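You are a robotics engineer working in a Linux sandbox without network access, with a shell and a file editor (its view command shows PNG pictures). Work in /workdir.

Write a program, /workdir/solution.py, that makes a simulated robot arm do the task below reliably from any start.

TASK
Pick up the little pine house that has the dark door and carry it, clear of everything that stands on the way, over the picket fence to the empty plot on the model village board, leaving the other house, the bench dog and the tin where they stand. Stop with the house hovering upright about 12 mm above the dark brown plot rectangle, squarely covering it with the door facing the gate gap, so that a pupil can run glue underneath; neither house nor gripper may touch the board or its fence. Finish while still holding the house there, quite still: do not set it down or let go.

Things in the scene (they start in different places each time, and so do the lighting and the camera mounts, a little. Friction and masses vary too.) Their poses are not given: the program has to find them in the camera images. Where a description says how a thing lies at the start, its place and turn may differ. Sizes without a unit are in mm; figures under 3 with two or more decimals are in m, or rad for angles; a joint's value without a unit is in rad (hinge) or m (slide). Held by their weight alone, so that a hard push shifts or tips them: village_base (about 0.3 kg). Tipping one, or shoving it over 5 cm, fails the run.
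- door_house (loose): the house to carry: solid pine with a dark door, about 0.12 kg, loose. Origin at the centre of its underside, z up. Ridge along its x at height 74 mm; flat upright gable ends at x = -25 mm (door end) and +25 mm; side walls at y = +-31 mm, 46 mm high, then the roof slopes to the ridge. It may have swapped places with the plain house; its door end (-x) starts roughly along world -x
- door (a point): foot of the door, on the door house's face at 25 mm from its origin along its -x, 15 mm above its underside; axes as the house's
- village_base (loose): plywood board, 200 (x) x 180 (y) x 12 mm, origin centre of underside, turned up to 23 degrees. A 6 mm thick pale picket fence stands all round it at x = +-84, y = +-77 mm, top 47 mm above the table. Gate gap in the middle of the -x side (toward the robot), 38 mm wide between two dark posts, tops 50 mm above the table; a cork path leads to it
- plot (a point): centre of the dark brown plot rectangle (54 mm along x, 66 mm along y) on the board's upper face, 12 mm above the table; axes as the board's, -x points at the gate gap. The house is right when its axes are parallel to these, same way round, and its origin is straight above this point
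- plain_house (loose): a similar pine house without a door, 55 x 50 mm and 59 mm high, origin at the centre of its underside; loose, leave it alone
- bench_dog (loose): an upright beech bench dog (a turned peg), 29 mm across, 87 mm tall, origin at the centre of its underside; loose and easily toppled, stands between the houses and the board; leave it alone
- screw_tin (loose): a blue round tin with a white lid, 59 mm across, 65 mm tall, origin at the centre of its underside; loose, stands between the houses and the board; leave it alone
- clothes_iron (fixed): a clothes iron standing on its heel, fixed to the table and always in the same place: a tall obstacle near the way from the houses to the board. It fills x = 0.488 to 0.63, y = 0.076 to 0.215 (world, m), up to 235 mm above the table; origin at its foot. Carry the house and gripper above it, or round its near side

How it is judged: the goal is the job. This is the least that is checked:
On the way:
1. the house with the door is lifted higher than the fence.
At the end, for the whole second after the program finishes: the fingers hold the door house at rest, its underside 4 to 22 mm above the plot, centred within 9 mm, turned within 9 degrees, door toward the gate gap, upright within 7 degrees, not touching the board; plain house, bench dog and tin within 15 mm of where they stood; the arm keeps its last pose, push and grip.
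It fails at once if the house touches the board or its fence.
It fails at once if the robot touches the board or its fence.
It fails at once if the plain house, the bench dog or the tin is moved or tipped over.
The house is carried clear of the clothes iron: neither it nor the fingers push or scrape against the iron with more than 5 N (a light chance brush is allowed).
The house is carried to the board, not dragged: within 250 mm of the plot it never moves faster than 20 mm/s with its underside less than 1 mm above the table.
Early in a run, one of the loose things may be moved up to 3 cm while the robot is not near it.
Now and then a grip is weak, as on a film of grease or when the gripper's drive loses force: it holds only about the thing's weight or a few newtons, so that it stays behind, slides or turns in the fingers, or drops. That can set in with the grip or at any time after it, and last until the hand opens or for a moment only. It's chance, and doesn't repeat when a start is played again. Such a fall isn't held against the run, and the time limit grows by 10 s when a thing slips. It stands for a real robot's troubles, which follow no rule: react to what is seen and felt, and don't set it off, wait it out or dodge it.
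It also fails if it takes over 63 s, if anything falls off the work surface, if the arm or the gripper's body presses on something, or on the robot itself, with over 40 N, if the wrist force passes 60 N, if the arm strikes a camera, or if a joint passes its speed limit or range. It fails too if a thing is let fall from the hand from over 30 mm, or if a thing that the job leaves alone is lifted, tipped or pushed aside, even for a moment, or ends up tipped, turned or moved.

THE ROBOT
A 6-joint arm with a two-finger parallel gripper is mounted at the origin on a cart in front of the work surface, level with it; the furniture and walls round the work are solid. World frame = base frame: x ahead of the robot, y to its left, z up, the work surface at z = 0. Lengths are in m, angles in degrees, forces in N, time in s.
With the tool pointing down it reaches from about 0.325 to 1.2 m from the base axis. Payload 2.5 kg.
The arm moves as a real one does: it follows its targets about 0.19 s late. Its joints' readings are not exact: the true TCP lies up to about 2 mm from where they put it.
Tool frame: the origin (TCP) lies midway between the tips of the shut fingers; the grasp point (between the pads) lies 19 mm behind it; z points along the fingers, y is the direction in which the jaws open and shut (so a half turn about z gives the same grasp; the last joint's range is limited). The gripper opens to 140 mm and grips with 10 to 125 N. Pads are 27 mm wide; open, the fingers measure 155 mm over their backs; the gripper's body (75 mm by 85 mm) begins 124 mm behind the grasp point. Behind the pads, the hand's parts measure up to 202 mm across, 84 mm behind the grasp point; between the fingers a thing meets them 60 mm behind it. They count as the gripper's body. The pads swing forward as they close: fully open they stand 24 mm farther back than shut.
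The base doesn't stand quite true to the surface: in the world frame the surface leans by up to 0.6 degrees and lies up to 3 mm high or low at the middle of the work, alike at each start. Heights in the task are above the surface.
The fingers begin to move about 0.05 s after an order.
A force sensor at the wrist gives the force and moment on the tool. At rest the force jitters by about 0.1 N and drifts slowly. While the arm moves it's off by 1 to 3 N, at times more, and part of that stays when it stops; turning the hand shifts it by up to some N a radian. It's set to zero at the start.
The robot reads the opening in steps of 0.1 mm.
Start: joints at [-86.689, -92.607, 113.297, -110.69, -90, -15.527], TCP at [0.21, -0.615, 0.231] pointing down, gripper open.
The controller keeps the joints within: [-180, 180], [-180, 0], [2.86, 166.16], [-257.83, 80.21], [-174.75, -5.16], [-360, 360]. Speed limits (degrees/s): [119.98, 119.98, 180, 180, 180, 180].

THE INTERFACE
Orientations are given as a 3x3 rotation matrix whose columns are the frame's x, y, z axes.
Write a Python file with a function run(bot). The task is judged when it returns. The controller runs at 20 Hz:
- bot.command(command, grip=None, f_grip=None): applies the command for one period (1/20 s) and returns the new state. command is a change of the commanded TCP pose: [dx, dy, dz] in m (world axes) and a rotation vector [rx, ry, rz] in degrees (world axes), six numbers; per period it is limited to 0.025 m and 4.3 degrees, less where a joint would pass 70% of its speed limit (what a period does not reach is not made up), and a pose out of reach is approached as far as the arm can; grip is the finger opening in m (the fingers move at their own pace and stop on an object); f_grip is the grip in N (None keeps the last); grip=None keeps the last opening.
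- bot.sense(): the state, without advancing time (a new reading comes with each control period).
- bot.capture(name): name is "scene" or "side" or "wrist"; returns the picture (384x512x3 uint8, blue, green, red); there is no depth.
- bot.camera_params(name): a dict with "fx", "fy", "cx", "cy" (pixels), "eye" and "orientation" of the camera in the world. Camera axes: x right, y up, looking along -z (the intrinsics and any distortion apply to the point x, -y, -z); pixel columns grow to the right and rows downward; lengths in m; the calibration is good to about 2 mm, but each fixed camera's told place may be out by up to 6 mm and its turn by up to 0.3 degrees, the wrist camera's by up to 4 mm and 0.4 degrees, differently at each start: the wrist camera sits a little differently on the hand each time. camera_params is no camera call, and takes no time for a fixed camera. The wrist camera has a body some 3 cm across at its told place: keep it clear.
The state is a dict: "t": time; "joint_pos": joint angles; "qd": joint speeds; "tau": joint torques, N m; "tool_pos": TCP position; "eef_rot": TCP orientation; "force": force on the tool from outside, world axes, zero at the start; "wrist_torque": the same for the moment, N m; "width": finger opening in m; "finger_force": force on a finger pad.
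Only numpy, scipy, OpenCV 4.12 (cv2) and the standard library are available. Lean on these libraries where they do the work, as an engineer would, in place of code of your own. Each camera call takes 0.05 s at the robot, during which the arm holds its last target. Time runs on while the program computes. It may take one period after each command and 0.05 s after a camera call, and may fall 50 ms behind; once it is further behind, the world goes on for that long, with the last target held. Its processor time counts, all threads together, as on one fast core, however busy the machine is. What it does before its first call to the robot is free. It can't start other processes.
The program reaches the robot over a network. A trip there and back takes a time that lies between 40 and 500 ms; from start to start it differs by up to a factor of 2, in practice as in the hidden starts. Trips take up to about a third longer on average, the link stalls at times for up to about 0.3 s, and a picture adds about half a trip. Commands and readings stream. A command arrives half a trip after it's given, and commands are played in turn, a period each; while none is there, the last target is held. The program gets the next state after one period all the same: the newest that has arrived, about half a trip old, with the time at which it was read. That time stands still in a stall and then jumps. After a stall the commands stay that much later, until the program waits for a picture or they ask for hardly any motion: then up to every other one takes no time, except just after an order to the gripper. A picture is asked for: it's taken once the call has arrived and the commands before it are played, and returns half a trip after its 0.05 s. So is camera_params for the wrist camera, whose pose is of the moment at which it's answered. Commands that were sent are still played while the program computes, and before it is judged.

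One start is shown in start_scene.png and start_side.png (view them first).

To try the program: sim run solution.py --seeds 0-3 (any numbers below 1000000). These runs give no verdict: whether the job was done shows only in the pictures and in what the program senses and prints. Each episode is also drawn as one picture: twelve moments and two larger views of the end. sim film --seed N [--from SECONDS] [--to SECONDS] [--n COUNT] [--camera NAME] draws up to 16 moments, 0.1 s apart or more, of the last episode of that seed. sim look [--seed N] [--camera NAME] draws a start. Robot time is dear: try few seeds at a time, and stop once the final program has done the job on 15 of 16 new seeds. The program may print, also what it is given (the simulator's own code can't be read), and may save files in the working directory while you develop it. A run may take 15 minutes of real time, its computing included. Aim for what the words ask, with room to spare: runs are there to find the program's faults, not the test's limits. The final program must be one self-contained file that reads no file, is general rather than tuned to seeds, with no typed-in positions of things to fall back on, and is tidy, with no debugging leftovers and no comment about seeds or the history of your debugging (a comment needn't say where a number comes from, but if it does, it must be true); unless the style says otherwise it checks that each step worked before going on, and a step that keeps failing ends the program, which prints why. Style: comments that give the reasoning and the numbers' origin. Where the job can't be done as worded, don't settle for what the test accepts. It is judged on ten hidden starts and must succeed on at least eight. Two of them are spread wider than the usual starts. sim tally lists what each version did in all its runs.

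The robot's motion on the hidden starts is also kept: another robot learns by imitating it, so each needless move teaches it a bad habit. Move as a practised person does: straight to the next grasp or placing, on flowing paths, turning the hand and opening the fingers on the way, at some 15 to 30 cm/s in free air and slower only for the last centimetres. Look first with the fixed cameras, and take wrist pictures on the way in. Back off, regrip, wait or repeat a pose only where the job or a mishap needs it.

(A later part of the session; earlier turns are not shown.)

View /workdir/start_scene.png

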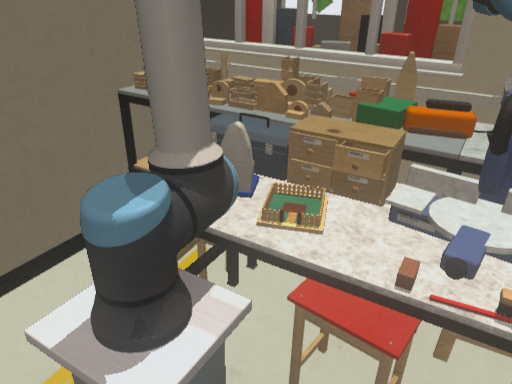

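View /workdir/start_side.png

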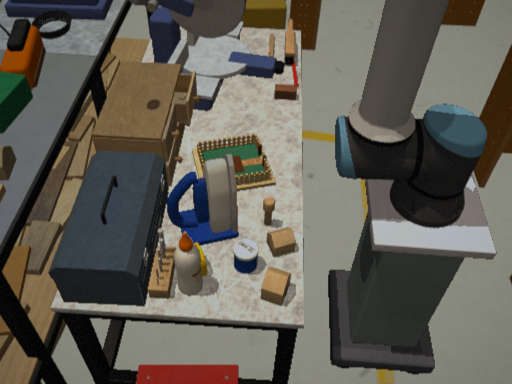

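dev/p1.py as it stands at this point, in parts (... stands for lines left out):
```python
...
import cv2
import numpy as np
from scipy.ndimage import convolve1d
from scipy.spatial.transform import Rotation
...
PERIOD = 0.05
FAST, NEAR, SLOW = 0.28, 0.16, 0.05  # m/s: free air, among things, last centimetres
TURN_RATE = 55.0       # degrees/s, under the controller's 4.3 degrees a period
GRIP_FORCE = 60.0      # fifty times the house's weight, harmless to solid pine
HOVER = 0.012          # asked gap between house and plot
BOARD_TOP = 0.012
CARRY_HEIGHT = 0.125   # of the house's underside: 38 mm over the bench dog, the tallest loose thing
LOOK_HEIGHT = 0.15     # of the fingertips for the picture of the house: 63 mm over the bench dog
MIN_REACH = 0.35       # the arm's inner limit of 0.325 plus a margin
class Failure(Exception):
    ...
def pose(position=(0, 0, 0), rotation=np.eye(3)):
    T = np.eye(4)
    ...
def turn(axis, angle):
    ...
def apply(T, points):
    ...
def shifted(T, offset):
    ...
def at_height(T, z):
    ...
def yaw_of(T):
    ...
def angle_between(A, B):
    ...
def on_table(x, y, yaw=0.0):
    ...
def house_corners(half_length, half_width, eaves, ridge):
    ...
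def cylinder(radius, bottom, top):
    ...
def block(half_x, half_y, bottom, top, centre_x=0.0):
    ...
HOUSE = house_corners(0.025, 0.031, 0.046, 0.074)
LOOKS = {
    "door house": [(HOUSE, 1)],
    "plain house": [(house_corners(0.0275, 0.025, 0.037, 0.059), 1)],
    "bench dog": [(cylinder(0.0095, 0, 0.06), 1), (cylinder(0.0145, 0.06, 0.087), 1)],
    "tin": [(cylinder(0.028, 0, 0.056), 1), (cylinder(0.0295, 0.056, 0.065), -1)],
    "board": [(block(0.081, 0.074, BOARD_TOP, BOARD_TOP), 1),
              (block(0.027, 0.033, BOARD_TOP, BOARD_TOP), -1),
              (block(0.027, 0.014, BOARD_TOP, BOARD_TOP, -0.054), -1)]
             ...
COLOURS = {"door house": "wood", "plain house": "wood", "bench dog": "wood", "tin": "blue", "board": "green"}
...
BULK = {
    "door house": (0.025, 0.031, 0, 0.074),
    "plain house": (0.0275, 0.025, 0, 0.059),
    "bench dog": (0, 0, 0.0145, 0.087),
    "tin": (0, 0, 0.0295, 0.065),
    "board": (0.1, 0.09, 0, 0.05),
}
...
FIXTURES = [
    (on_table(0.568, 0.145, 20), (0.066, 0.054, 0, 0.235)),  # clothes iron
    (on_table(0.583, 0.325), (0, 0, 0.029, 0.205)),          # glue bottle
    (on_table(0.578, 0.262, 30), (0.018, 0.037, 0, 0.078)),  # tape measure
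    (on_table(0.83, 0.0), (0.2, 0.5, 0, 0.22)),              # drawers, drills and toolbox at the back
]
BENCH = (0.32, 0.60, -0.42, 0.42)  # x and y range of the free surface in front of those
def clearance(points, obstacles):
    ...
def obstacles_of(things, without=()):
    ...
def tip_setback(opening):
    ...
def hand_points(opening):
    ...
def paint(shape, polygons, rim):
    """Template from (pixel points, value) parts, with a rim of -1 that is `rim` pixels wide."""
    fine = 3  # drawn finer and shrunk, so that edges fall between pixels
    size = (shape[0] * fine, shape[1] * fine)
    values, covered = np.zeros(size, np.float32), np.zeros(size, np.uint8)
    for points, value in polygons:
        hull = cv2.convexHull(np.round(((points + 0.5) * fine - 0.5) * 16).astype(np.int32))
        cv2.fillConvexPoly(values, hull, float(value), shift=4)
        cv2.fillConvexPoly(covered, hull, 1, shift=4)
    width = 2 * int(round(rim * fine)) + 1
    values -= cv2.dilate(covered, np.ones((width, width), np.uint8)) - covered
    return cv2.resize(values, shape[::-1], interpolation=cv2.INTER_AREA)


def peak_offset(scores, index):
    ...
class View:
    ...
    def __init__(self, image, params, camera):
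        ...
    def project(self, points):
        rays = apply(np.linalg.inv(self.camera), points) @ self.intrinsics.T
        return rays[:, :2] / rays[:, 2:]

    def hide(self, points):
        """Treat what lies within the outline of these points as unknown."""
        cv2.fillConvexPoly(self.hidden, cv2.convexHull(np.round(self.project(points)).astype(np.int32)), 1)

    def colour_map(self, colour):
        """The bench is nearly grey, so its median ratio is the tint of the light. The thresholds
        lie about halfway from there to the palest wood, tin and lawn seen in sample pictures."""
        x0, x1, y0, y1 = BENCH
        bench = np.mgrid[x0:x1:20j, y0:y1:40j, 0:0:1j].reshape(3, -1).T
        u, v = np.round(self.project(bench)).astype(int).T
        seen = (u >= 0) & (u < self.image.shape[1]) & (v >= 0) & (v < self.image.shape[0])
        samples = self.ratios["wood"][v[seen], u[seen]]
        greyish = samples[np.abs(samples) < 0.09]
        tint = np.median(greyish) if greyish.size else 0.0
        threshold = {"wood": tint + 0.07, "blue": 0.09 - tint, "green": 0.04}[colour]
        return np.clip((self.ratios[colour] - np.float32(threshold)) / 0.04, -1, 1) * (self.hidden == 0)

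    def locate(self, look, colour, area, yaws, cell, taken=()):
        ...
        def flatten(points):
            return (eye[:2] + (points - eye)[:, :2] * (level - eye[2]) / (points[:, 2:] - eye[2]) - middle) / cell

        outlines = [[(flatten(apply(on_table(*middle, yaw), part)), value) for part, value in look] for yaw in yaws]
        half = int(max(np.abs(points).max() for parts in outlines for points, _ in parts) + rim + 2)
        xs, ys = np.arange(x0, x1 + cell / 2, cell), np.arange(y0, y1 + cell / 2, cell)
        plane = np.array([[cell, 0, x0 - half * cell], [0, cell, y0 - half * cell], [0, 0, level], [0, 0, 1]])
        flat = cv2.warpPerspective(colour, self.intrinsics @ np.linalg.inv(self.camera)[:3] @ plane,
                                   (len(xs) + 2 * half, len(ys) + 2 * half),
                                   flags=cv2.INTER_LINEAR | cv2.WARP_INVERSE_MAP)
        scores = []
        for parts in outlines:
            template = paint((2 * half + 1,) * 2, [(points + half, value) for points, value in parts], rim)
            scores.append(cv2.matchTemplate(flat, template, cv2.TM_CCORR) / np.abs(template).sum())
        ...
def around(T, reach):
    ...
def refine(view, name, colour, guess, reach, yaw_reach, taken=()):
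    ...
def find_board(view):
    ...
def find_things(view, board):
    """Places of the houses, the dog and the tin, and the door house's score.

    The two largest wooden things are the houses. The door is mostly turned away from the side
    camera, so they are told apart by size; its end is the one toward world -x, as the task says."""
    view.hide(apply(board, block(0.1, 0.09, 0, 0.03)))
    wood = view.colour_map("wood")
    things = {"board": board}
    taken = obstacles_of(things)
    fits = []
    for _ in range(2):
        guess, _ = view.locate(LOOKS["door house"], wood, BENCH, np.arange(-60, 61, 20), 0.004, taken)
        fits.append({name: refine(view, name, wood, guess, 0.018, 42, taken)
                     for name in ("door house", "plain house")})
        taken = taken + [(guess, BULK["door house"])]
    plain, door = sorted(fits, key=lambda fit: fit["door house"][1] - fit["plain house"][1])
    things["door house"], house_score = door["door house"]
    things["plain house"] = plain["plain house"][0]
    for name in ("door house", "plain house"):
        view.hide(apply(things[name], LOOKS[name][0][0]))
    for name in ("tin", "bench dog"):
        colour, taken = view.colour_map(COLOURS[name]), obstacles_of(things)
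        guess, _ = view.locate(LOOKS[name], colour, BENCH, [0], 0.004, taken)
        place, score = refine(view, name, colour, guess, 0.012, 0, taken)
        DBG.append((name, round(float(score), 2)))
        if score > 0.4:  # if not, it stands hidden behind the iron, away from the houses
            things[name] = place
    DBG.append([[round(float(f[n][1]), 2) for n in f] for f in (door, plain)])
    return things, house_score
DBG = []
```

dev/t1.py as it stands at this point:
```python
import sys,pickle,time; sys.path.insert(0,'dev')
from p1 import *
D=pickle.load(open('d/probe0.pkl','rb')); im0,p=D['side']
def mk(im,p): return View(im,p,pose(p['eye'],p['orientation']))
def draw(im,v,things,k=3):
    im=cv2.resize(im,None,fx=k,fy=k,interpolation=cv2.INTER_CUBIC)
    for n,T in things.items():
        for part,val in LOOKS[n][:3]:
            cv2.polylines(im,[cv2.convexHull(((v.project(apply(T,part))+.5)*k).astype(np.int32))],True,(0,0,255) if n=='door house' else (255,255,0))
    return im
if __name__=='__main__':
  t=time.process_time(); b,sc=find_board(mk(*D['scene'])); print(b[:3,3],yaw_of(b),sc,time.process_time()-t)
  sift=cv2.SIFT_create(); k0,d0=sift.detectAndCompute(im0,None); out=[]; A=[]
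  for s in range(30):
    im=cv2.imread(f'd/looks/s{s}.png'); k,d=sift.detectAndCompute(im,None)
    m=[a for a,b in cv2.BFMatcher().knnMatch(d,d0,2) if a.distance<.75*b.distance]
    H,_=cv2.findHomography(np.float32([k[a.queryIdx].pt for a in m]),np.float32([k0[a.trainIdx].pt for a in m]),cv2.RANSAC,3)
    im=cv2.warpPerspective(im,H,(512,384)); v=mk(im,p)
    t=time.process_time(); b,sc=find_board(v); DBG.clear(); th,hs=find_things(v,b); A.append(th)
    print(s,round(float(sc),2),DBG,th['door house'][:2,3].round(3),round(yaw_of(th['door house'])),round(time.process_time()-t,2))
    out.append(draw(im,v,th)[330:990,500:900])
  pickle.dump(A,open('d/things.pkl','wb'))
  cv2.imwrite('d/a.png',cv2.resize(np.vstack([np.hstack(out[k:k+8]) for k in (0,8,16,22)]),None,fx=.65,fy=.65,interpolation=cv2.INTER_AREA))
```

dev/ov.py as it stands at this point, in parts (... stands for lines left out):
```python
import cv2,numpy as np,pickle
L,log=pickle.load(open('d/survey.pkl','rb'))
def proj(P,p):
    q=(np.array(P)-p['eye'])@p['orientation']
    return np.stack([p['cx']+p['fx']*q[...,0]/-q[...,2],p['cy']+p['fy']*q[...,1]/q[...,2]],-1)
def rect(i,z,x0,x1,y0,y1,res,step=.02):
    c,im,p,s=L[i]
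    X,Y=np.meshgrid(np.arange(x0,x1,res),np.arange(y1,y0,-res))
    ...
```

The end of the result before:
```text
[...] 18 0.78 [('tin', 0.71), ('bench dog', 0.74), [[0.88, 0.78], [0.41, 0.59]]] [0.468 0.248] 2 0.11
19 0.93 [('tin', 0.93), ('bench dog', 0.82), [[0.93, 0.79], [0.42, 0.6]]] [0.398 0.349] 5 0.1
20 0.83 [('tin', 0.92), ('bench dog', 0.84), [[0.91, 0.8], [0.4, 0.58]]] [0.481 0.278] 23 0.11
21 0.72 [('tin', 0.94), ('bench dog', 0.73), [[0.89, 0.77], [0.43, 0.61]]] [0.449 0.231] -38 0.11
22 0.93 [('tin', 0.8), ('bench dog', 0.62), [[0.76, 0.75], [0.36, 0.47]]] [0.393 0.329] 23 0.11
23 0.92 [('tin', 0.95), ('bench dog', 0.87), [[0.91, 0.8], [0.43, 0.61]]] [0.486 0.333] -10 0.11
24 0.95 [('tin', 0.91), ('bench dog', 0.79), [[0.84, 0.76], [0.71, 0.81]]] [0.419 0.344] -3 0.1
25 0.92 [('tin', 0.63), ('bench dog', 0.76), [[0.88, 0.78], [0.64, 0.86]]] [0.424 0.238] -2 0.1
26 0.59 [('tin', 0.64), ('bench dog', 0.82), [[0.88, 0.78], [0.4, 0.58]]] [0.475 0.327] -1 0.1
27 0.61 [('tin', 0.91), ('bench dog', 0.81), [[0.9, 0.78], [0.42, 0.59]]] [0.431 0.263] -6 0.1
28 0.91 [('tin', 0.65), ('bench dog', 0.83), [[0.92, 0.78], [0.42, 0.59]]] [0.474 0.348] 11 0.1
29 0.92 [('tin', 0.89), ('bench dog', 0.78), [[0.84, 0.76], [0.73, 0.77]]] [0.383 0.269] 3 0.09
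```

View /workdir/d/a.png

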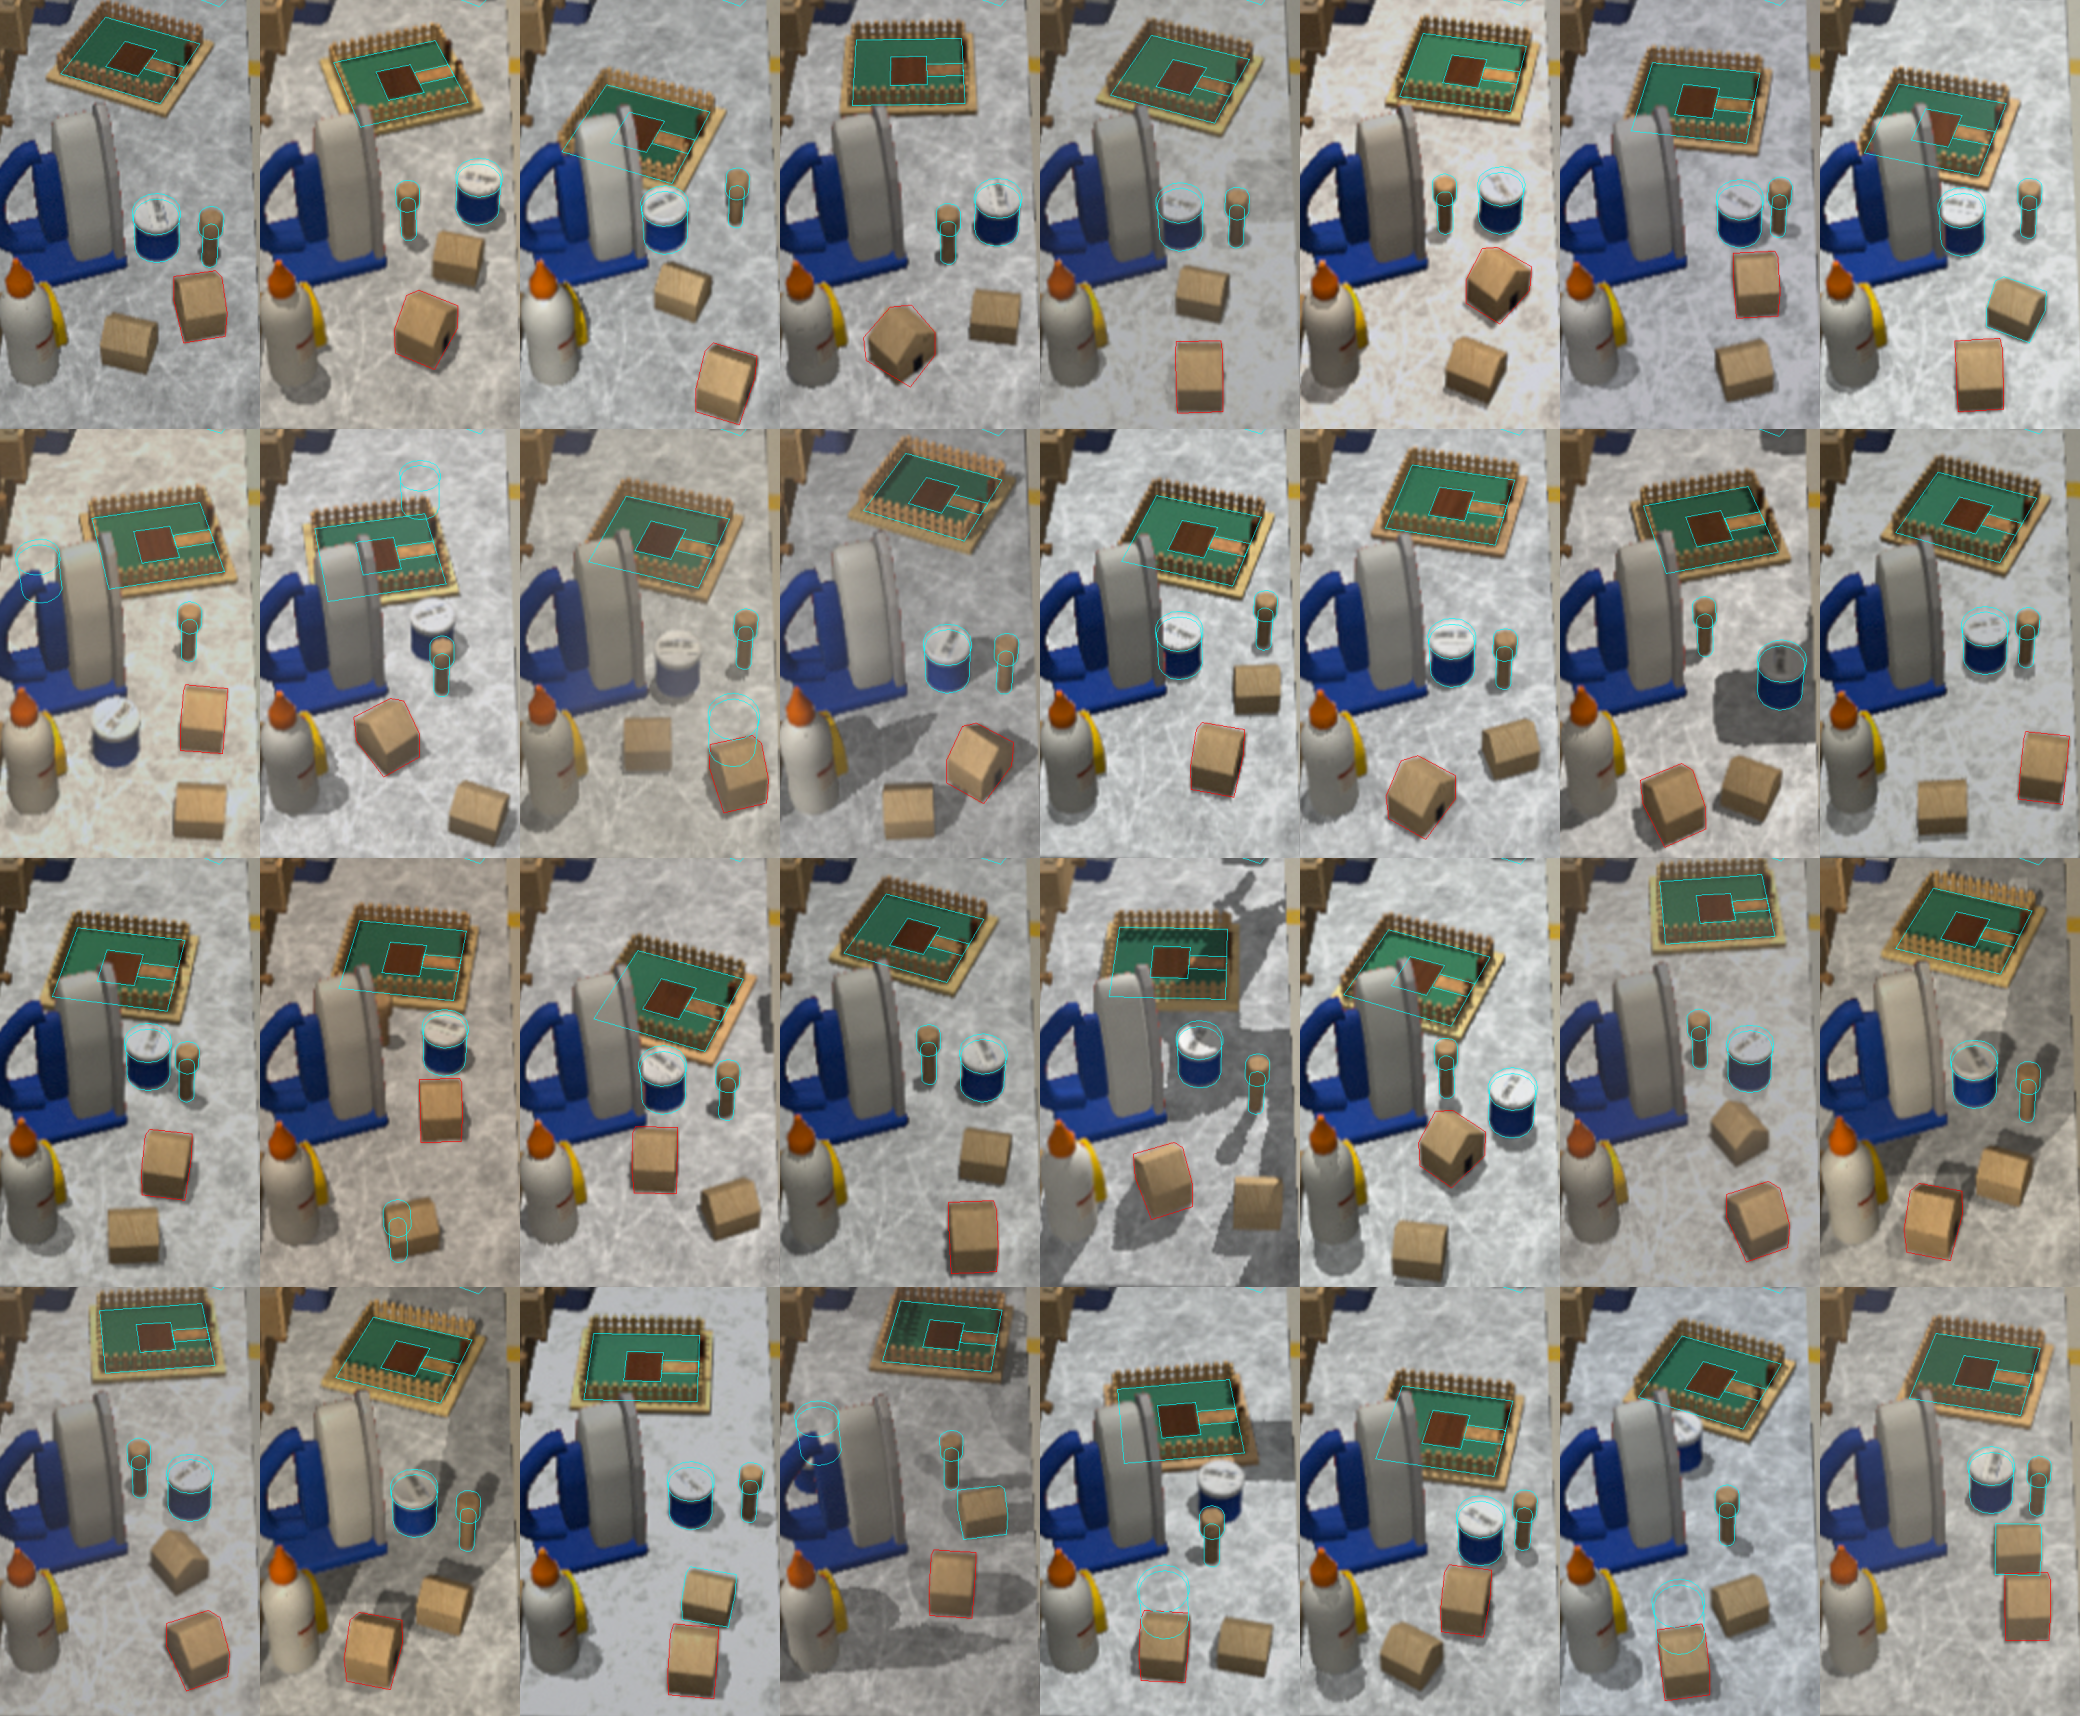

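```bash
cd /workdir; python3 - <<'E'
s=open('dev/p1.py').read()
s=s.replace('''    """Template from (pixel points, value) parts, with a rim of -1 that is `rim` pixels wide."""''','''    """Template from (pixel points, value) parts, with a negative rim that is `rim` pixels wide.
    Its two signs weigh the same, so it scores 1 on a perfect match and 0 on any plain ground."""''')
s=s.replace('''    return cv2.resize(values, shape[::-1], interpolation=cv2.INTER_AREA)''','''    values = cv2.resize(values, shape[::-1], interpolation=cv2.INTER_AREA)
    inside, outside = np.maximum(values, 0), np.maximum(-values, 0)
    return 0.5 * (inside / max(inside.sum(), 1) - outside / outside.sum())''')
s=s.replace(" / np.abs(template).sum())",")")
s=s.replace('"blue": 0.09 - tint','"blue": 0.06 - tint')
a=s.index("    fits = []"); b=s.index("    plain, door =")
s=s[:a]+'''    # The houses are on the robot's left, beyond the dog and the tin. Farther back than x = 0.54
    # the iron's blue handle would pass for the tin.
    area = (BENCH[0], 0.54, board[1, 3], BENCH[3])
    fits = []
    for _ in range(2):
        guess, _ = view.locate(LOOKS["plain house"], wood, area, [-45, 0, 45], 0.004, taken)
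        fits.append({name: refine(view, name, wood, on_table(*guess[:2, 3]), 0.03, 60, taken)
                     for name in ("door house", "plain house")})
        taken = taken + [(fits[-1]["door house"][0], (0, 0, 0.035, 0.074))]
'''+s[b:]
s=s.replace("colour, BENCH, [0], 0.004","colour, area, [0], 0.004").replace("score > 0.4:","score > 0.25:")
open('dev/p1.py','w').write(s)
E
python3 dev/t1.py
```

View /workdir/d/a.png

```text
[ 0.5092715  -0.22782404 -0.00461247] -23.22986903786658 0.9349609 0.14535542300000004
0 0.93 [('tin', 0.91), ('bench dog', 0.84), [[0.93, 0.76], [0.76, 0.92]]] [0.392 0.251] 13 0.11
1 0.93 [('tin', 0.92), ('bench dog', 0.84), [[0.92, 0.75], [0.76, 0.92]]] [0.43  0.285] -23 0.11
2 0.59 [('tin', 0.74), ('bench dog', 0.85), [[0.92, 0.82], [0.74, 0.9]]] [0.383 0.355] -17 0.11
3 0.94 [('tin', 0.9), ('bench dog', 0.83), [[0.91, 0.71], [0.74, 0.91]]] [0.478 0.31 ] -41 0.11
4 0.94 [('tin', 0.78), ('bench dog', 0.75), [[0.91, 0.73], [0.72, 0.86]]] [0.434 0.348] 2 0.11
5 0.95 [('tin', 0.82), ('bench dog', 0.79), [[0.9, 0.72], [0.75, 0.9]]] [0.394 0.22 ] -37 0.11
6 0.9 [('tin', 0.9), ('bench dog', 0.81), [[0.92, 0.76], [0.76, 0.91]]] [0.398 0.219] 7 0.11
7 0.61 [('tin', 0.78), ('bench dog', 0.74), [[0.93, 0.74], [0.73, 0.9]]] [0.435 0.346] 6 0.12
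8 0.82 [('tin', 0.67), ('bench dog', 0.69), [[0.87, 0.74], [0.71, 0.87]]] [0.388 0.227] -4 0.11
9 0.62 [('tin', 0.36), ('bench dog', 0.75), [[0.89, 0.77], [0.72, 0.87]]] [0.477 0.257] 37 0.11
10 0.77 [('tin', 0.45), ('bench dog', 0.71), [[0.85, 0.72], [0.56, 0.68]]] [0.37  0.304] 19 0.11
11 0.89 [('tin', 0.9), ('bench dog', 0.82), [[0.89, 0.72], [0.71, 0.9]]] [0.391 0.29 ] -33 0.1
12 0.88 [('tin', 0.75), ('bench dog', 0.79), [[0.91, 0.73], [0.74, 0.92]]] [0.417 0.286] -10 0.11
13 0.93 [('tin', 0.91), ('bench dog', 0.82), [[0.92, 0.73], [0.76, 0.92]]] [0.477 0.339] -31 0.11
14 0.84 [('tin', 0.95), ('bench dog', 0.81), [[0.92, 0.79], [0.76, 0.91]]] [0.486 0.349] 30 0.11
15 0.94 [('tin', 0.87), ('bench dog', 0.78), [[0.9, 0.72], [0.74, 0.89]]] [0.363 0.294] -6 0.11
16 0.86 [('tin', 0.87), ('bench dog', 0.82), [[0.92, 0.74], [0.74, 0.92]]] [0.43  0.253] -7 0.1
17 0.91 [('tin', 0.8), ('bench dog', 0.38), [[0.91, 0.75], [0.75, 0.91]]] [0.418 0.17 ] 6 0.1
18 0.79 [('tin', 0.7), ('bench dog', 0.75), [[0.91, 0.75], [0.74, 0.89]]] [0.468 0.248] 0 0.1
19 0.93 [('tin', 0.92), ('bench dog', 0.83), [[0.94, 0.75], [0.76, 0.92]]] [0.398 0.349] 6 0.1
20 0.83 [('tin', 0.89), ('bench dog', 0.85), [[0.93, 0.81], [0.75, 0.91]]] [0.481 0.278] 24 0.1
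21 0.73 [('tin', 0.92), ('bench dog', 0.73), [[0.91, 0.7], [0.77, 0.92]]] [0.449 0.231] -38 0.1
22 0.93 [('tin', 0.8), ('bench dog', 0.65), [[0.82, 0.76], [0.66, 0.76]]] [0.393 0.328] 25 0.11
23 0.92 [('tin', 0.93), ('bench dog', 0.88), [[0.93, 0.75], [0.77, 0.92]]] [0.486 0.333] -11 0.1
24 0.95 [('tin', 0.89), ('bench dog', 0.8), [[0.84, 0.72], [0.68, 0.82]]] [0.419 0.345] -4 0.1
25 0.92 [('tin', 0.37), ('bench dog', 0.77), [[0.9, 0.74], [0.72, 0.89]]] [0.424 0.238] -3 0.1
26 0.61 [('tin', 0.48), ('bench dog', 0.83), [[0.91, 0.75], [0.74, 0.9]]] [0.475 0.328] -2 0.1
27 0.63 [('tin', 0.89), ('bench dog', 0.82), [[0.92, 0.74], [0.75, 0.91]]] [0.431 0.263] -7 0.1
28 0.91 [('tin', 0.4), ('bench dog', 0.84), [[0.94, 0.74], [0.76, 0.92]]] [0.475 0.348] 12 0.11
29 0.92 [('tin', 0.88), ('bench dog', 0.8), [[0.8, 0.72], [0.68, 0.73]]] [0.384 0.27 ] 4 0.11
```

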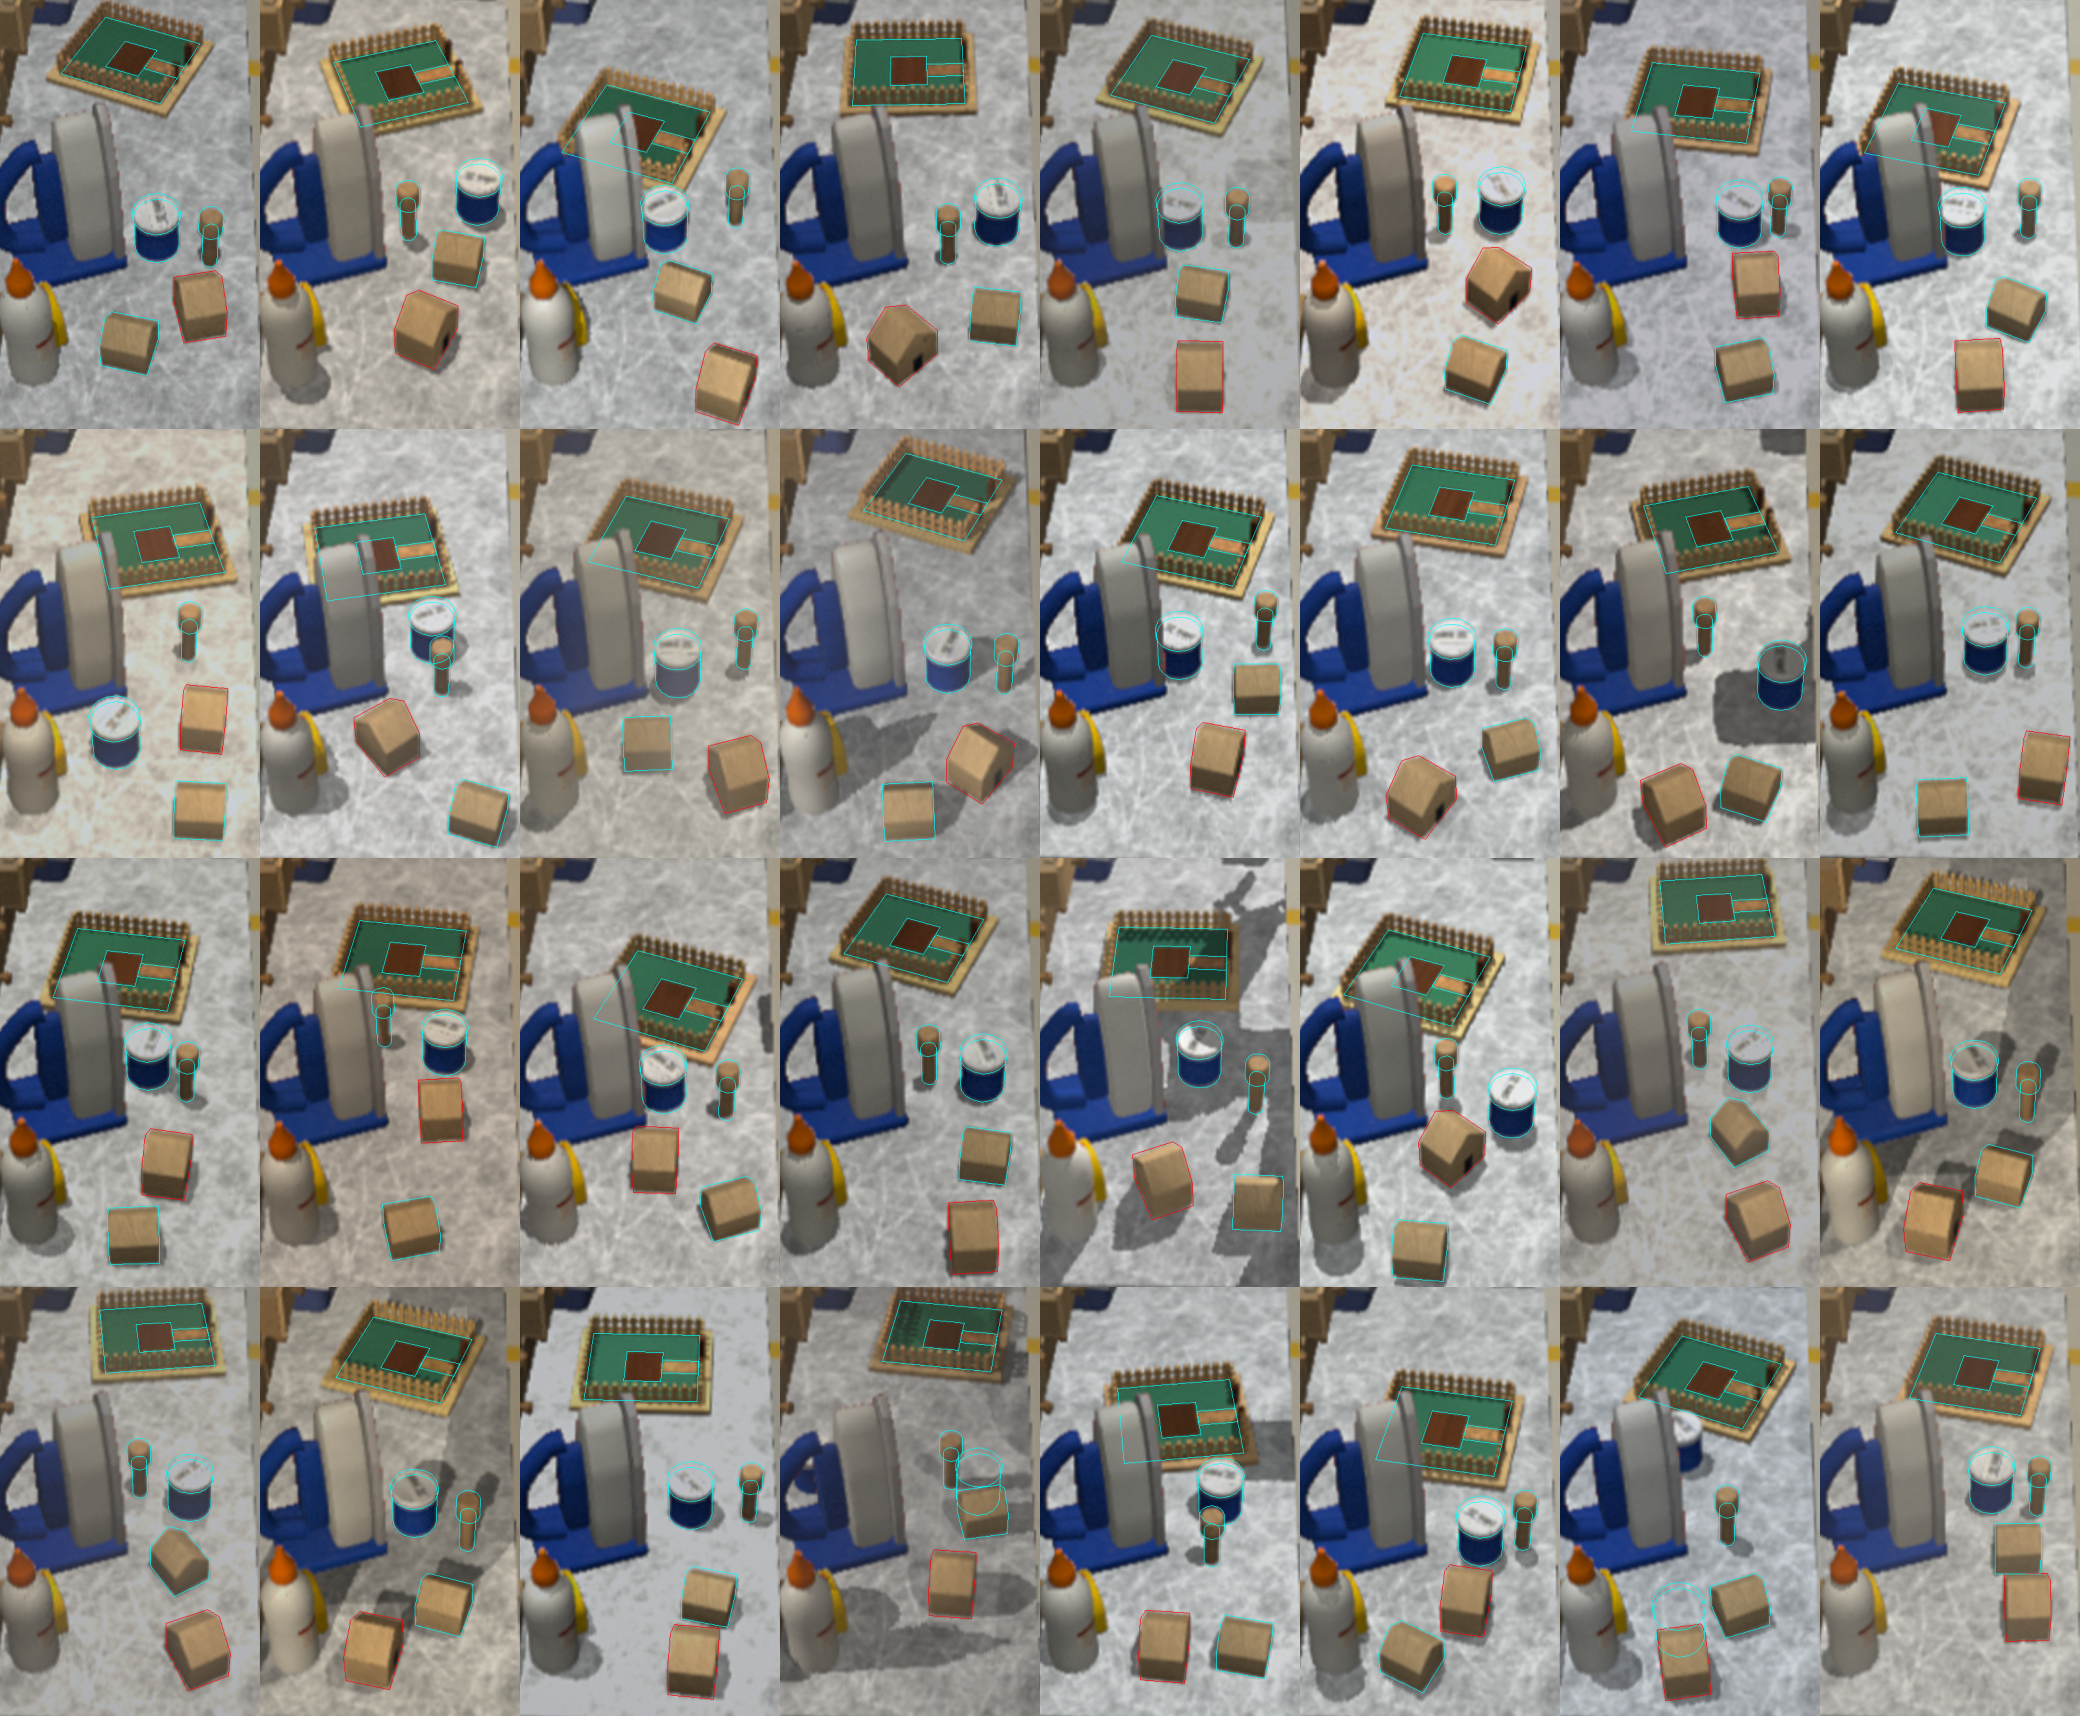

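```bash
cd /workdir; python3 - <<'E'
s=open('dev/p1.py').read()
s=s.replace("def colour_map(self, colour):","def colour_map(self, colour, unknown=0):")
s=s.replace("        return np.clip((self.ratios[colour] - np.float32(threshold)) / 0.04, -1, 1) * (self.hidden == 0)",
"        soft = np.clip((self.ratios[colour] - np.float32(threshold)) / 0.04, -1, 1)\n        return np.where(self.hidden, np.float32(unknown), soft)")
s=s.replace("view.colour_map(COLOURS[name]), obst","view.colour_map(COLOURS[name], -1), obst")
open('dev/p1.py','w').write(s)
E
cat > dev/p2.py <<'E'


def check_mount(view, tool, opening):
    """Correct the wrist camera's place by where it sees the fingertips; returns the shift (camera axes).
    That takes out most of the 4 mm and 0.4 degrees by which its told pose may be wrong."""
    tip = -tip_setback(opening)
    parts = []
    for side in (-1, 1):
        pad = block(0.0135, 0.00375, tip - 0.025, tip) + [0, side * (opening / 2 + 0.00375), 0]
        finger = block(0.025, 0.02, tip - 0.06, tip - 0.025) + [0, side * (opening / 2 + 0.012), 0]
        parts += [(view.project(apply(tool, finger)), 0), (view.project(apply(tool, pad)), 1)]
    reach = 10  # pixels; the stated errors make up to 7
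    corner = np.min([points.min(0) for points, _ in parts[1::2]], 0).astype(int) - 4
    width, height = np.max([points.max(0) for points, _ in parts[1::2]], 0).astype(int) + 4 - corner
    template = paint((height, width), [(points - corner, value) for points, value in parts], 3)
    u, v = corner - reach
    dark = np.clip((45 - view.image.max(2)) / 25, -1, 1)[v:v + height + 2 * reach, u:u + width + 2 * reach]
    scores = cv2.matchTemplate(dark, template, cv2.TM_CCORR)
    j, i = np.unravel_index(scores.argmax(), scores.shape)
    du, dv = i + peak_offset(scores[j], i) - reach, j + peak_offset(scores[:, i], j) - reach
    depth = -apply(np.linalg.inv(view.camera) @ tool, [0, 0, tip])[2]
    DBG.append(('mount', du, dv, scores[j, i]))
    return np.array([-du, dv, 0]) * depth / view.intrinsics[0, 0] * (scores[j, i] > 0.5)


def update_things(view, things):
    """Find the things round the house anew: one may have been moved by 3 cm, and the side camera
    may be out by 12 mm. What the fingers hide keeps its place, corrected like the house's."""
    found = {"board": things["board"]}
    wood = view.colour_map("wood")
    found["door house"], house_score = refine(view, "door house", wood, on_table(*things["door house"][:2, 3]),
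                                              0.045, 66, FIXTURES)
    view.hide(apply(found["door house"], HOUSE))
    for name in ("plain house", "tin", "bench dog"):
        if name in things:
            colour = view.colour_map(COLOURS[name], -1)
            place, score = refine(view, name, colour, things[name], 0.045, 18, obstacles_of(found))
            DBG.append((name, round(float(score), 2), (place - things[name])[:2, 3].round(4)))
            found[name] = place if score > 0.5 else things[name]
            if name == "plain house":
                view.hide(apply(found[name], LOOKS[name][0][0]))
    DBG.append(('house', house_score, (found['door house'] - things['door house'])[:2, 3].round(4), yaw_of(found['door house']), yaw_of(things['door house'])))
    return found, house_score


# ---------------------------------------------------------------- planning

class Grasp:
    """A way to hold the house from above: the tool's pose in the house's frame, and the opening.

    `heading` is where the camera sits round the house: -90 puts the pads on the gable ends, 0 and
    180 on the side walls. `lean` tips the hand about the jaw axis, away from the camera's side,
    which leaves the pads flat on the wood. `gap` is the room left between each pad and the house."""

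    def __init__(self, heading, lean, gap):
        gables = heading == -90
        self.choice = heading, lean, gap
        self.width = 0.05 if gables else 0.062
        self.opening = self.width + 2 * gap
        rotation = turn("z", heading) @ np.diag([1.0, -1, -1]) @ turn("y", lean)
        # On the gables the pads hold the house above its centre of mass (30 mm), so that it hangs.
        grasp_point = np.array([0, 0, 0.04 if gables else 0.033])
        self.tool = pose(grasp_point + 0.019 * rotation[:, 2], rotation)
        # In metres of clearance that a less plain grasp must gain to be chosen.
        self.cost = 0.0001 * abs(lean) + (0 if gables else 0.008) + 0.7 * (0.013 - gap)


GRASPS = [Grasp(heading, lean, gap) for heading in (-90, 0, 180)
          for lean in (0, 8, 16, 24, -8, -16) for gap in (0.013, 0.008)]


def hover_pose(board):
    return shifted(board, [0, 0, BOARD_TOP + HOVER])


def viewing_pose(board, held):
    """House pose for the picture of the plot: at carrying height and 45 mm short of the plot, so
    that the camera sees past the house. `held` is the tool's pose in the house's frame."""
    ahead = (board @ held)[:2, 0]
    return shifted(board, [*(-0.045 * ahead / np.linalg.norm(ahead)), CARRY_HEIGHT])


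def choose_grasp(things, current=None):
    """The plainest grasp with room for the hand both at the house and at the board. The hand goes
    straight down and up, and obstacles are upright prisms, so its lowest pose is the tightest."""
    house, board = things["door house"], things["board"]
    obstacles = obstacles_of(things, without=["door house"])
    points = np.array([np.vstack([apply(house @ grasp.tool, hand_points(grasp.opening))]
                                 + [apply(T @ grasp.tool, hand_points(grasp.width))
                                    for T in (shifted(hover_pose(board), [0, 0, 0.0]), viewing_pose(board, grasp.tool))])
                       for grasp in GRASPS])
    at_house = points.shape[1] // 3
    room = np.minimum(clearance(points[:, :at_house], obstacles).min(1), clearance(points[:, at_house:], FIXTURES).min(1))
    merit = np.minimum(room, 0.02) - [grasp.cost - 0.003 * (grasp is current) for grasp in GRASPS]
    best = merit.argmax()
    DBG.append(('grasp', GRASPS[best].choice, room[best].round(4)))
    if room[best] < 0.002:
        raise Failure("there is no room for the fingers round the house")
    return GRASPS[best]


def route(start, end, points, carrying):
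    """The shortest gentle curve between two tool poses that keeps `points` (tool frame) 25 mm off
    the fixtures, or no nearer than at its ends, and the wrist outside the arm's inner limit.
    A carried house stays low and over the bench where it can, in case it slips."""
    u = np.linspace(0, 1, 25)[:, None]
    spin = Rotation.from_matrix(end[:3, :3] @ start[:3, :3].T).as_rotvec()
    rotations = Rotation.from_rotvec(u * spin).as_matrix() @ start[:3, :3]
    offsets = points @ rotations.transpose(0, 2, 1)
    line = start[:3, 3] + u * (end[:3, 3] - start[:3, 3])
    bows = np.arange(-0.18, 0.13, 0.03)
    shapes = np.array([[(early, 0, rise), (late, 0, rise)]
                       for early in bows for late in bows for rise in (0, 0.06, 0.12, 0.2)])
    curves = line + np.hstack([3 * u * (1 - u) ** 2, 3 * u ** 2 * (1 - u)]) @ shapes  # cubic Bezier
    wrist = np.linalg.norm((curves - 0.3 * rotations[:, :, 2])[..., :2], axis=-1)
    allowed = wrist.min(1) >= min(MIN_REACH, wrist[0, 0], wrist[0, -1]) - 1e-6
    cost = np.linalg.norm(np.diff(curves, axis=1), axis=-1).sum(1)
    if carrying:
        allowed &= curves[..., 0].min(1) >= min(BENCH[0] + 0.05, line[0, 0], line[-1, 0]) - 1e-6
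        cost += shapes[:, 0, 2]
    at_ends = clearance(line[[0, -1], None] + offsets[[0, -1]], FIXTURES).min(1)
    from_ends = np.linalg.norm(line[:, None] - line[[0, -1]], axis=-1)
    needed = np.minimum(0.025, (at_ends - 0.002 + 0.1 * from_ends).min(1))
    for index in np.flatnonzero(allowed)[np.argsort(cost[allowed])]:
        if np.all(clearance(curves[index][:, None] + offsets, FIXTURES).min(1) >= needed):
            DBG.append(('route', shapes[index].round(2).tolist()))
            return [(pose(p, R), FAST) for p, R in zip(curves[index][1:], rotations[1:])]
    raise Failure("found no way past the iron")


def look_pose(things, grasp):
    return at_height(things["door house"] @ grasp.tool, LOOK_HEIGHT)


def laden_points(held, width):
    return np.vstack([hand_points(width), apply(np.linalg.inv(held), HOUSE)])
E
cat > dev/t2.py <<'E'
import sys,pickle,time
exec(open('dev/p1.py').read()+open('dev/p2.py').read())
s=pickle.load(open('d/probe0.pkl','rb'))['s']; S=pose(s['tool_pos'],s['eef_rot'])
A=pickle.load(open('d/things.pkl','rb'))
for i,th in enumerate(A):
    DBG.clear(); t=time.process_time()
    try:
        g=choose_grasp(th); t1=time.process_time(); route(S,look_pose(th,g),hand_points(g.opening),False); t2=time.process_time()
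        route(shifted(th['door house'],[0,0,CARRY_HEIGHT])@g.tool,viewing_pose(th['board'],g.tool)@g.tool,laden_points(g.tool,g.width),True)
    except Failure as e: print(e)
    print(i,DBG,np.diff([t,t1,t2,time.process_time()]).round(2))
L,_=pickle.load(open('d/survey.pkl','rb'))
for k in (2,4,7,8,9,11,12):
    c,im,p,s=L[k]; v=View(im,p,pose(p['eye'],p['orientation'])); DBG.clear(); print(check_mount(v,pose(s['tool_pos'],s['eef_rot']),s['width']),DBG)
    if k in(8,9): DBG.clear(); update_things(v,A[0]); print(DBG)
E
python3 dev/t1.py | cut -c1-60 | sed -n '10,12p;26,31p'; python3 dev/t2.py
```

```text
8 0.82 [('tin', 0.67), ('bench dog', 0.69), [[0.87, 0.74], [
9 0.62 [('tin', 0.45), ('bench dog', 0.75), [[0.89, 0.77], [
10 0.77 [('tin', 0.45), ('bench dog', 0.71), [[0.85, 0.72], 
24 0.95 [('tin', 0.89), ('bench dog', 0.8), [[0.84, 0.72], [
25 0.92 [('tin', 0.13), ('bench dog', 0.79), [[0.9, 0.74], [
26 0.61 [('tin', 0.63), ('bench dog', 0.83), [[0.91, 0.75], 
27 0.63 [('tin', 0.91), ('bench dog', 0.82), [[0.92, 0.74], 
28 0.91 [('tin', 0.52), ('bench dog', 0.84), [[0.94, 0.74], 
29 0.92 [('tin', 0.88), ('bench dog', 0.8), [[0.8, 0.72], [0
0 [('grasp', (-90, -8, 0.013), np.float64(0.0091)), ('route', [[0.03, 0.0, 0.0], [0.0, 0.0, 0.0]]), ('route', [[-0.03, 0.0, 0.0], [-0.03, 0.0, 0.0]])] [0.11 0.   0.01]
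1 [('grasp', (-90, 0, 0.013), np.float64(0.0456)), ('route', [[0.12, 0.0, 0.0], [-0.06, 0.0, 0.0]]), ('route', [[-0.09, 0.0, 0.0], [0.0, 0.0, 0.0]])] [0.02 0.02 0.02]
2 [('grasp', (-90, 0, 0.013), np.float64(0.0431)), ('route', [[0.0, 0.0, 0.0], [0.09, 0.0, 0.0]]), ('route', [[-0.03, 0.0, 0.0], [-0.15, 0.0, 0.0]])] [0.02 0.   0.04]
found no way past the iron
3 [('grasp', (-90, -16, 0.013), np.float64(0.021))] [ 0.02 -0.06  0.16]
4 [('grasp', (-90, 0, 0.013), np.float64(0.0507)), ('route', [[0.06, 0.0, 0.0], [-0.03, 0.0, 0.0]]), ('route', [[-0.09, 0.0, 0.0], [-0.06, 0.0, 0.0]])] [0.02 0.   0.03]
5 [('grasp', (-90, 0, 0.013), np.float64(0.0336)), ('route', [[0.0, 0.0, 0.0], [0.03, 0.0, 0.0]]), ('route', [[0.0, 0.0, 0.0], [0.0, 0.0, 0.0]])] [0.02 0.   0.  ]
6 [('grasp', (-90, 0, 0.013), np.float64(0.039)), ('route', [[0.06, 0.0, 0.0], [0.0, 0.0, 0.0]]), ('route', [[-0.03, 0.0, 0.0], [-0.03, 0.0, 0.0]])] [0.02 0.   0.01]
7 [('grasp', (-90, 0, 0.013), np.float64(0.042)), ('route', [[0.06, 0.0, 0.0], [-0.03, 0.0, 0.0]]), ('route', [[-0.03, 0.0, 0.0], [-0.18, 0.0, 0.0]])] [0.02 0.   0.05]
8 [('grasp', (-90, 0, 0.013), np.float64(0.0224)), ('route', [[0.03, 0.0, 0.0], [0.03, 0.0, 0.0]]), ('route', [[0.0, 0.0, 0.0], [0.0, 0.0, 0.0]])] [0.02 0.   0.  ]
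found no way past the iron
9 [('grasp', (-90, 16, 0.013), np.float64(0.0178))] [ 0.02 -0.02  0.09]
10 [('grasp', (-90, 0, 0.013), np.float64(0.032)), ('route', [[0.0, 0.0, 0.0], [0.09, 0.0, 0.0]]), ('route', [[-0.03, 0.0, 0.0], [-0.03, 0.0, 0.0]])] [0.02 0.   0.01]
11 [('grasp', (-90, 0, 0.013), np.float64(0.0479)), ('route', [[0.0, 0.0, 0.0], [0.06, 0.0, 0.0]]), ('route', [[-0.03, 0.0, 0.0], [0.0, 0.0, 0.0]])] [0.02 0.   0.  ]
12 [('grasp', (-90, 0, 0.013), np.float64(0.0573)), ('route', [[0.09, 0.0, 0.0], [-0.03, 0.0, 0.0]]), ('route', [[-0.06, 0.0, 0.0], [-0.03, 0.0, 0.0]])] [0.02 0.01 0.01]
13 [('grasp', (-90, -16, 0.013), np.float64(0.0176)), ('route', [[0.12, 0.0, 0.12], [-0.09, 0.0, 0.12]]), ('route', [[-0.15, 0.0, 0.0], [-0.03, 0.0, 0.0]])] [0.02 0.07 0.05]
found no way past the iron
14 [('grasp', (0, 16, 0.013), np.float64(0.0195))] [ 0.02 -0.07  0.11]
15 [('grasp', (-90, 0, 0.013), np.float64(0.0355)), ('route', [[0.06, 0.0, 0.0], [0.06, 0.0, 0.0]]), ('route', [[0.0, 0.0, 0.0], [-0.03, 0.0, 0.0]])] [0.02 0.   0.  ]
found no way past the iron
16 [('grasp', (-90, 0, 0.013), np.float64(0.0384))] [ 0.02 -0.02  0.11]
17 [('grasp', (180, 0, 0.013), np.float64(0.0169)), ('route', [[0.0, 0.0, 0.0], [0.0, 0.0, 0.0]]), ('route', [[0.0, 0.0, 0.0], [0.0, 0.0, 0.0]])] [0.02 0.   0.  ]
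found no way past the iron
18 [('grasp', (0, 24, 0.013), np.float64(0.0213))] [ 0.02 -0.02  0.04]
19 [('grasp', (-90, 0, 0.013), np.float64(0.0593)), ('route', [[0.06, 0.0, 0.0], [0.03, 0.0, 0.0]]), ('route', [[-0.06, 0.0, 0.0], [-0.06, 0.0, 0.0]])] [0.02 0.   0.02]
found no way past the iron
20 [('grasp', (-90, 24, 0.013), np.float64(0.0148))] [ 0.02 -0.04  0.1 ]
found no way past the iron
21 [('grasp', (-90, 24, 0.008), np.float64(0.0136))] [ 0.02 -0.12  0.24]
22 [('grasp', (-90, 0, 0.013), np.float64(0.0824)), ('route', [[0.06, 0.0, 0.0], [0.03, 0.0, 0.0]]), ('route', [[-0.03, 0.0, 0.0], [0.0, 0.0, 0.0]])] [0.02 0.   0.  ]
23 [('grasp', (180, 0, 0.013), np.float64(0.0192)), ('route', [[0.06, 0.0, 0.0], [-0.09, 0.0, 0.0]]), ('route', [[-0.15, 0.0, 0.0], [-0.03, 0.0, 0.0]])] [0.02 0.01 0.05]
24 [('grasp', (-90, 0, 0.013), np.float64(0.0473)), ('route', [[0.06, 0.0, 0.0], [0.0, 0.0, 0.0]]), ('route', [[-0.06, 0.0, 0.0], [-0.09, 0.0, 0.0]])] [0.02 0.   0.03]
found no way past the iron
25 [('grasp', (-90, 0, 0.013), np.float64(0.0378))] [ 0.02 -0.05  0.13]
26 [('grasp', (180, 0, 0.013), np.float64(0.0345)), ('route', [[0.06, 0.0, 0.0], [-0.09, 0.0, 0.0]]), ('route', [[-0.09, 0.0, 0.0], [-0.12, 0.0, 0.0]])] [0.02 0.01 0.05]
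27 [('grasp', (-90, 0, 0.013), np.float64(0.038)), ('route', [[0.09, 0.0, 0.12], [-0.06, 0.0, 0.12]]), ('route', [[-0.06, 0.0, 0.0], [-0.09, 0.0, 0.0]])] [0.02 0.05 0.03]
28 [('grasp', (-90, 16, 0.013), np.float64(0.0226)), ('route', [[0.12, 0.0, 0.0], [-0.09, 0.0, 0.0]]), ('route', [[-0.12, 0.0, 0.0], [-0.09, 0.0, 0.0]])] [0.02 0.02 0.05]
29 [('grasp', (-90, 0, 0.013), np.float64(0.0528)), ('route', [[0.0, 0.0, 0.0], [0.06, 0.0, 0.0]]), ('route', [[0.0, 0.0, 0.0], [-0.03, 0.0, 0.0]])] [0.02 0.   0.  ]
[-0.00189822  0.00230745  0.        ] [('mount', np.float64(2.574265033006668), np.float64(3.129243776202202), np.float32(0.87029594))]
[-0.00204351  0.00366528  0.        ] [('mount', np.float64(2.573582351207733), np.float64(4.6160314083099365), np.float32(0.84741986))]
[-0.00202412  0.00359396  0.        ] [('mount', np.float64(2.548652619123459), np.float64(4.525294214487076), np.float32(0.8603039))]
[-0.00188721  0.00346048  0.        ] [('mount', np.float64(2.3760896027088165), np.float64(4.3569135665893555), np.float32(0.8620602))]
[('plain house', 0.42, array([-0.0066, -0.0031])), ('tin', 0.7, array([ 0.0031, -0.0073])), ('bench dog', 0.89, array([ 0.0027, -0.008 ])), ('house', np.float32(0.9514592), array([0.0123, 0.0075]), np.float64(14.868501842021939), np.float64(13.485380589962007))]
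[-0.00181097  0.00347941  0.        ] [('mount', np.float64(2.2801902294158936), np.float64(4.380919903516769), np.float32(0.85394037))]
[('plain house', 0.92, array([ 0.0027, -0.0056])), ('tin', 0.89, array([ 0.0032, -0.0079])), ('bench dog', 0.95, array([ 0.0028, -0.0082])), ('house', np.float32(0.9570262), array([0.012 , 0.0068]), np.float64(15.351867973804477), np.float64(13.485380589962007))]
[-0.00194742  0.00332859  0.        ] [('mount', np.float64(2.4523435831069946), np.float64(4.191624775528908), np.float32(0.845351))]
[-0.00185     0.00321119  0.        ] [('mount', np.float64(2.3294888138771057), np.float64(4.043468225747347), np.float32(0.8527503))]
```

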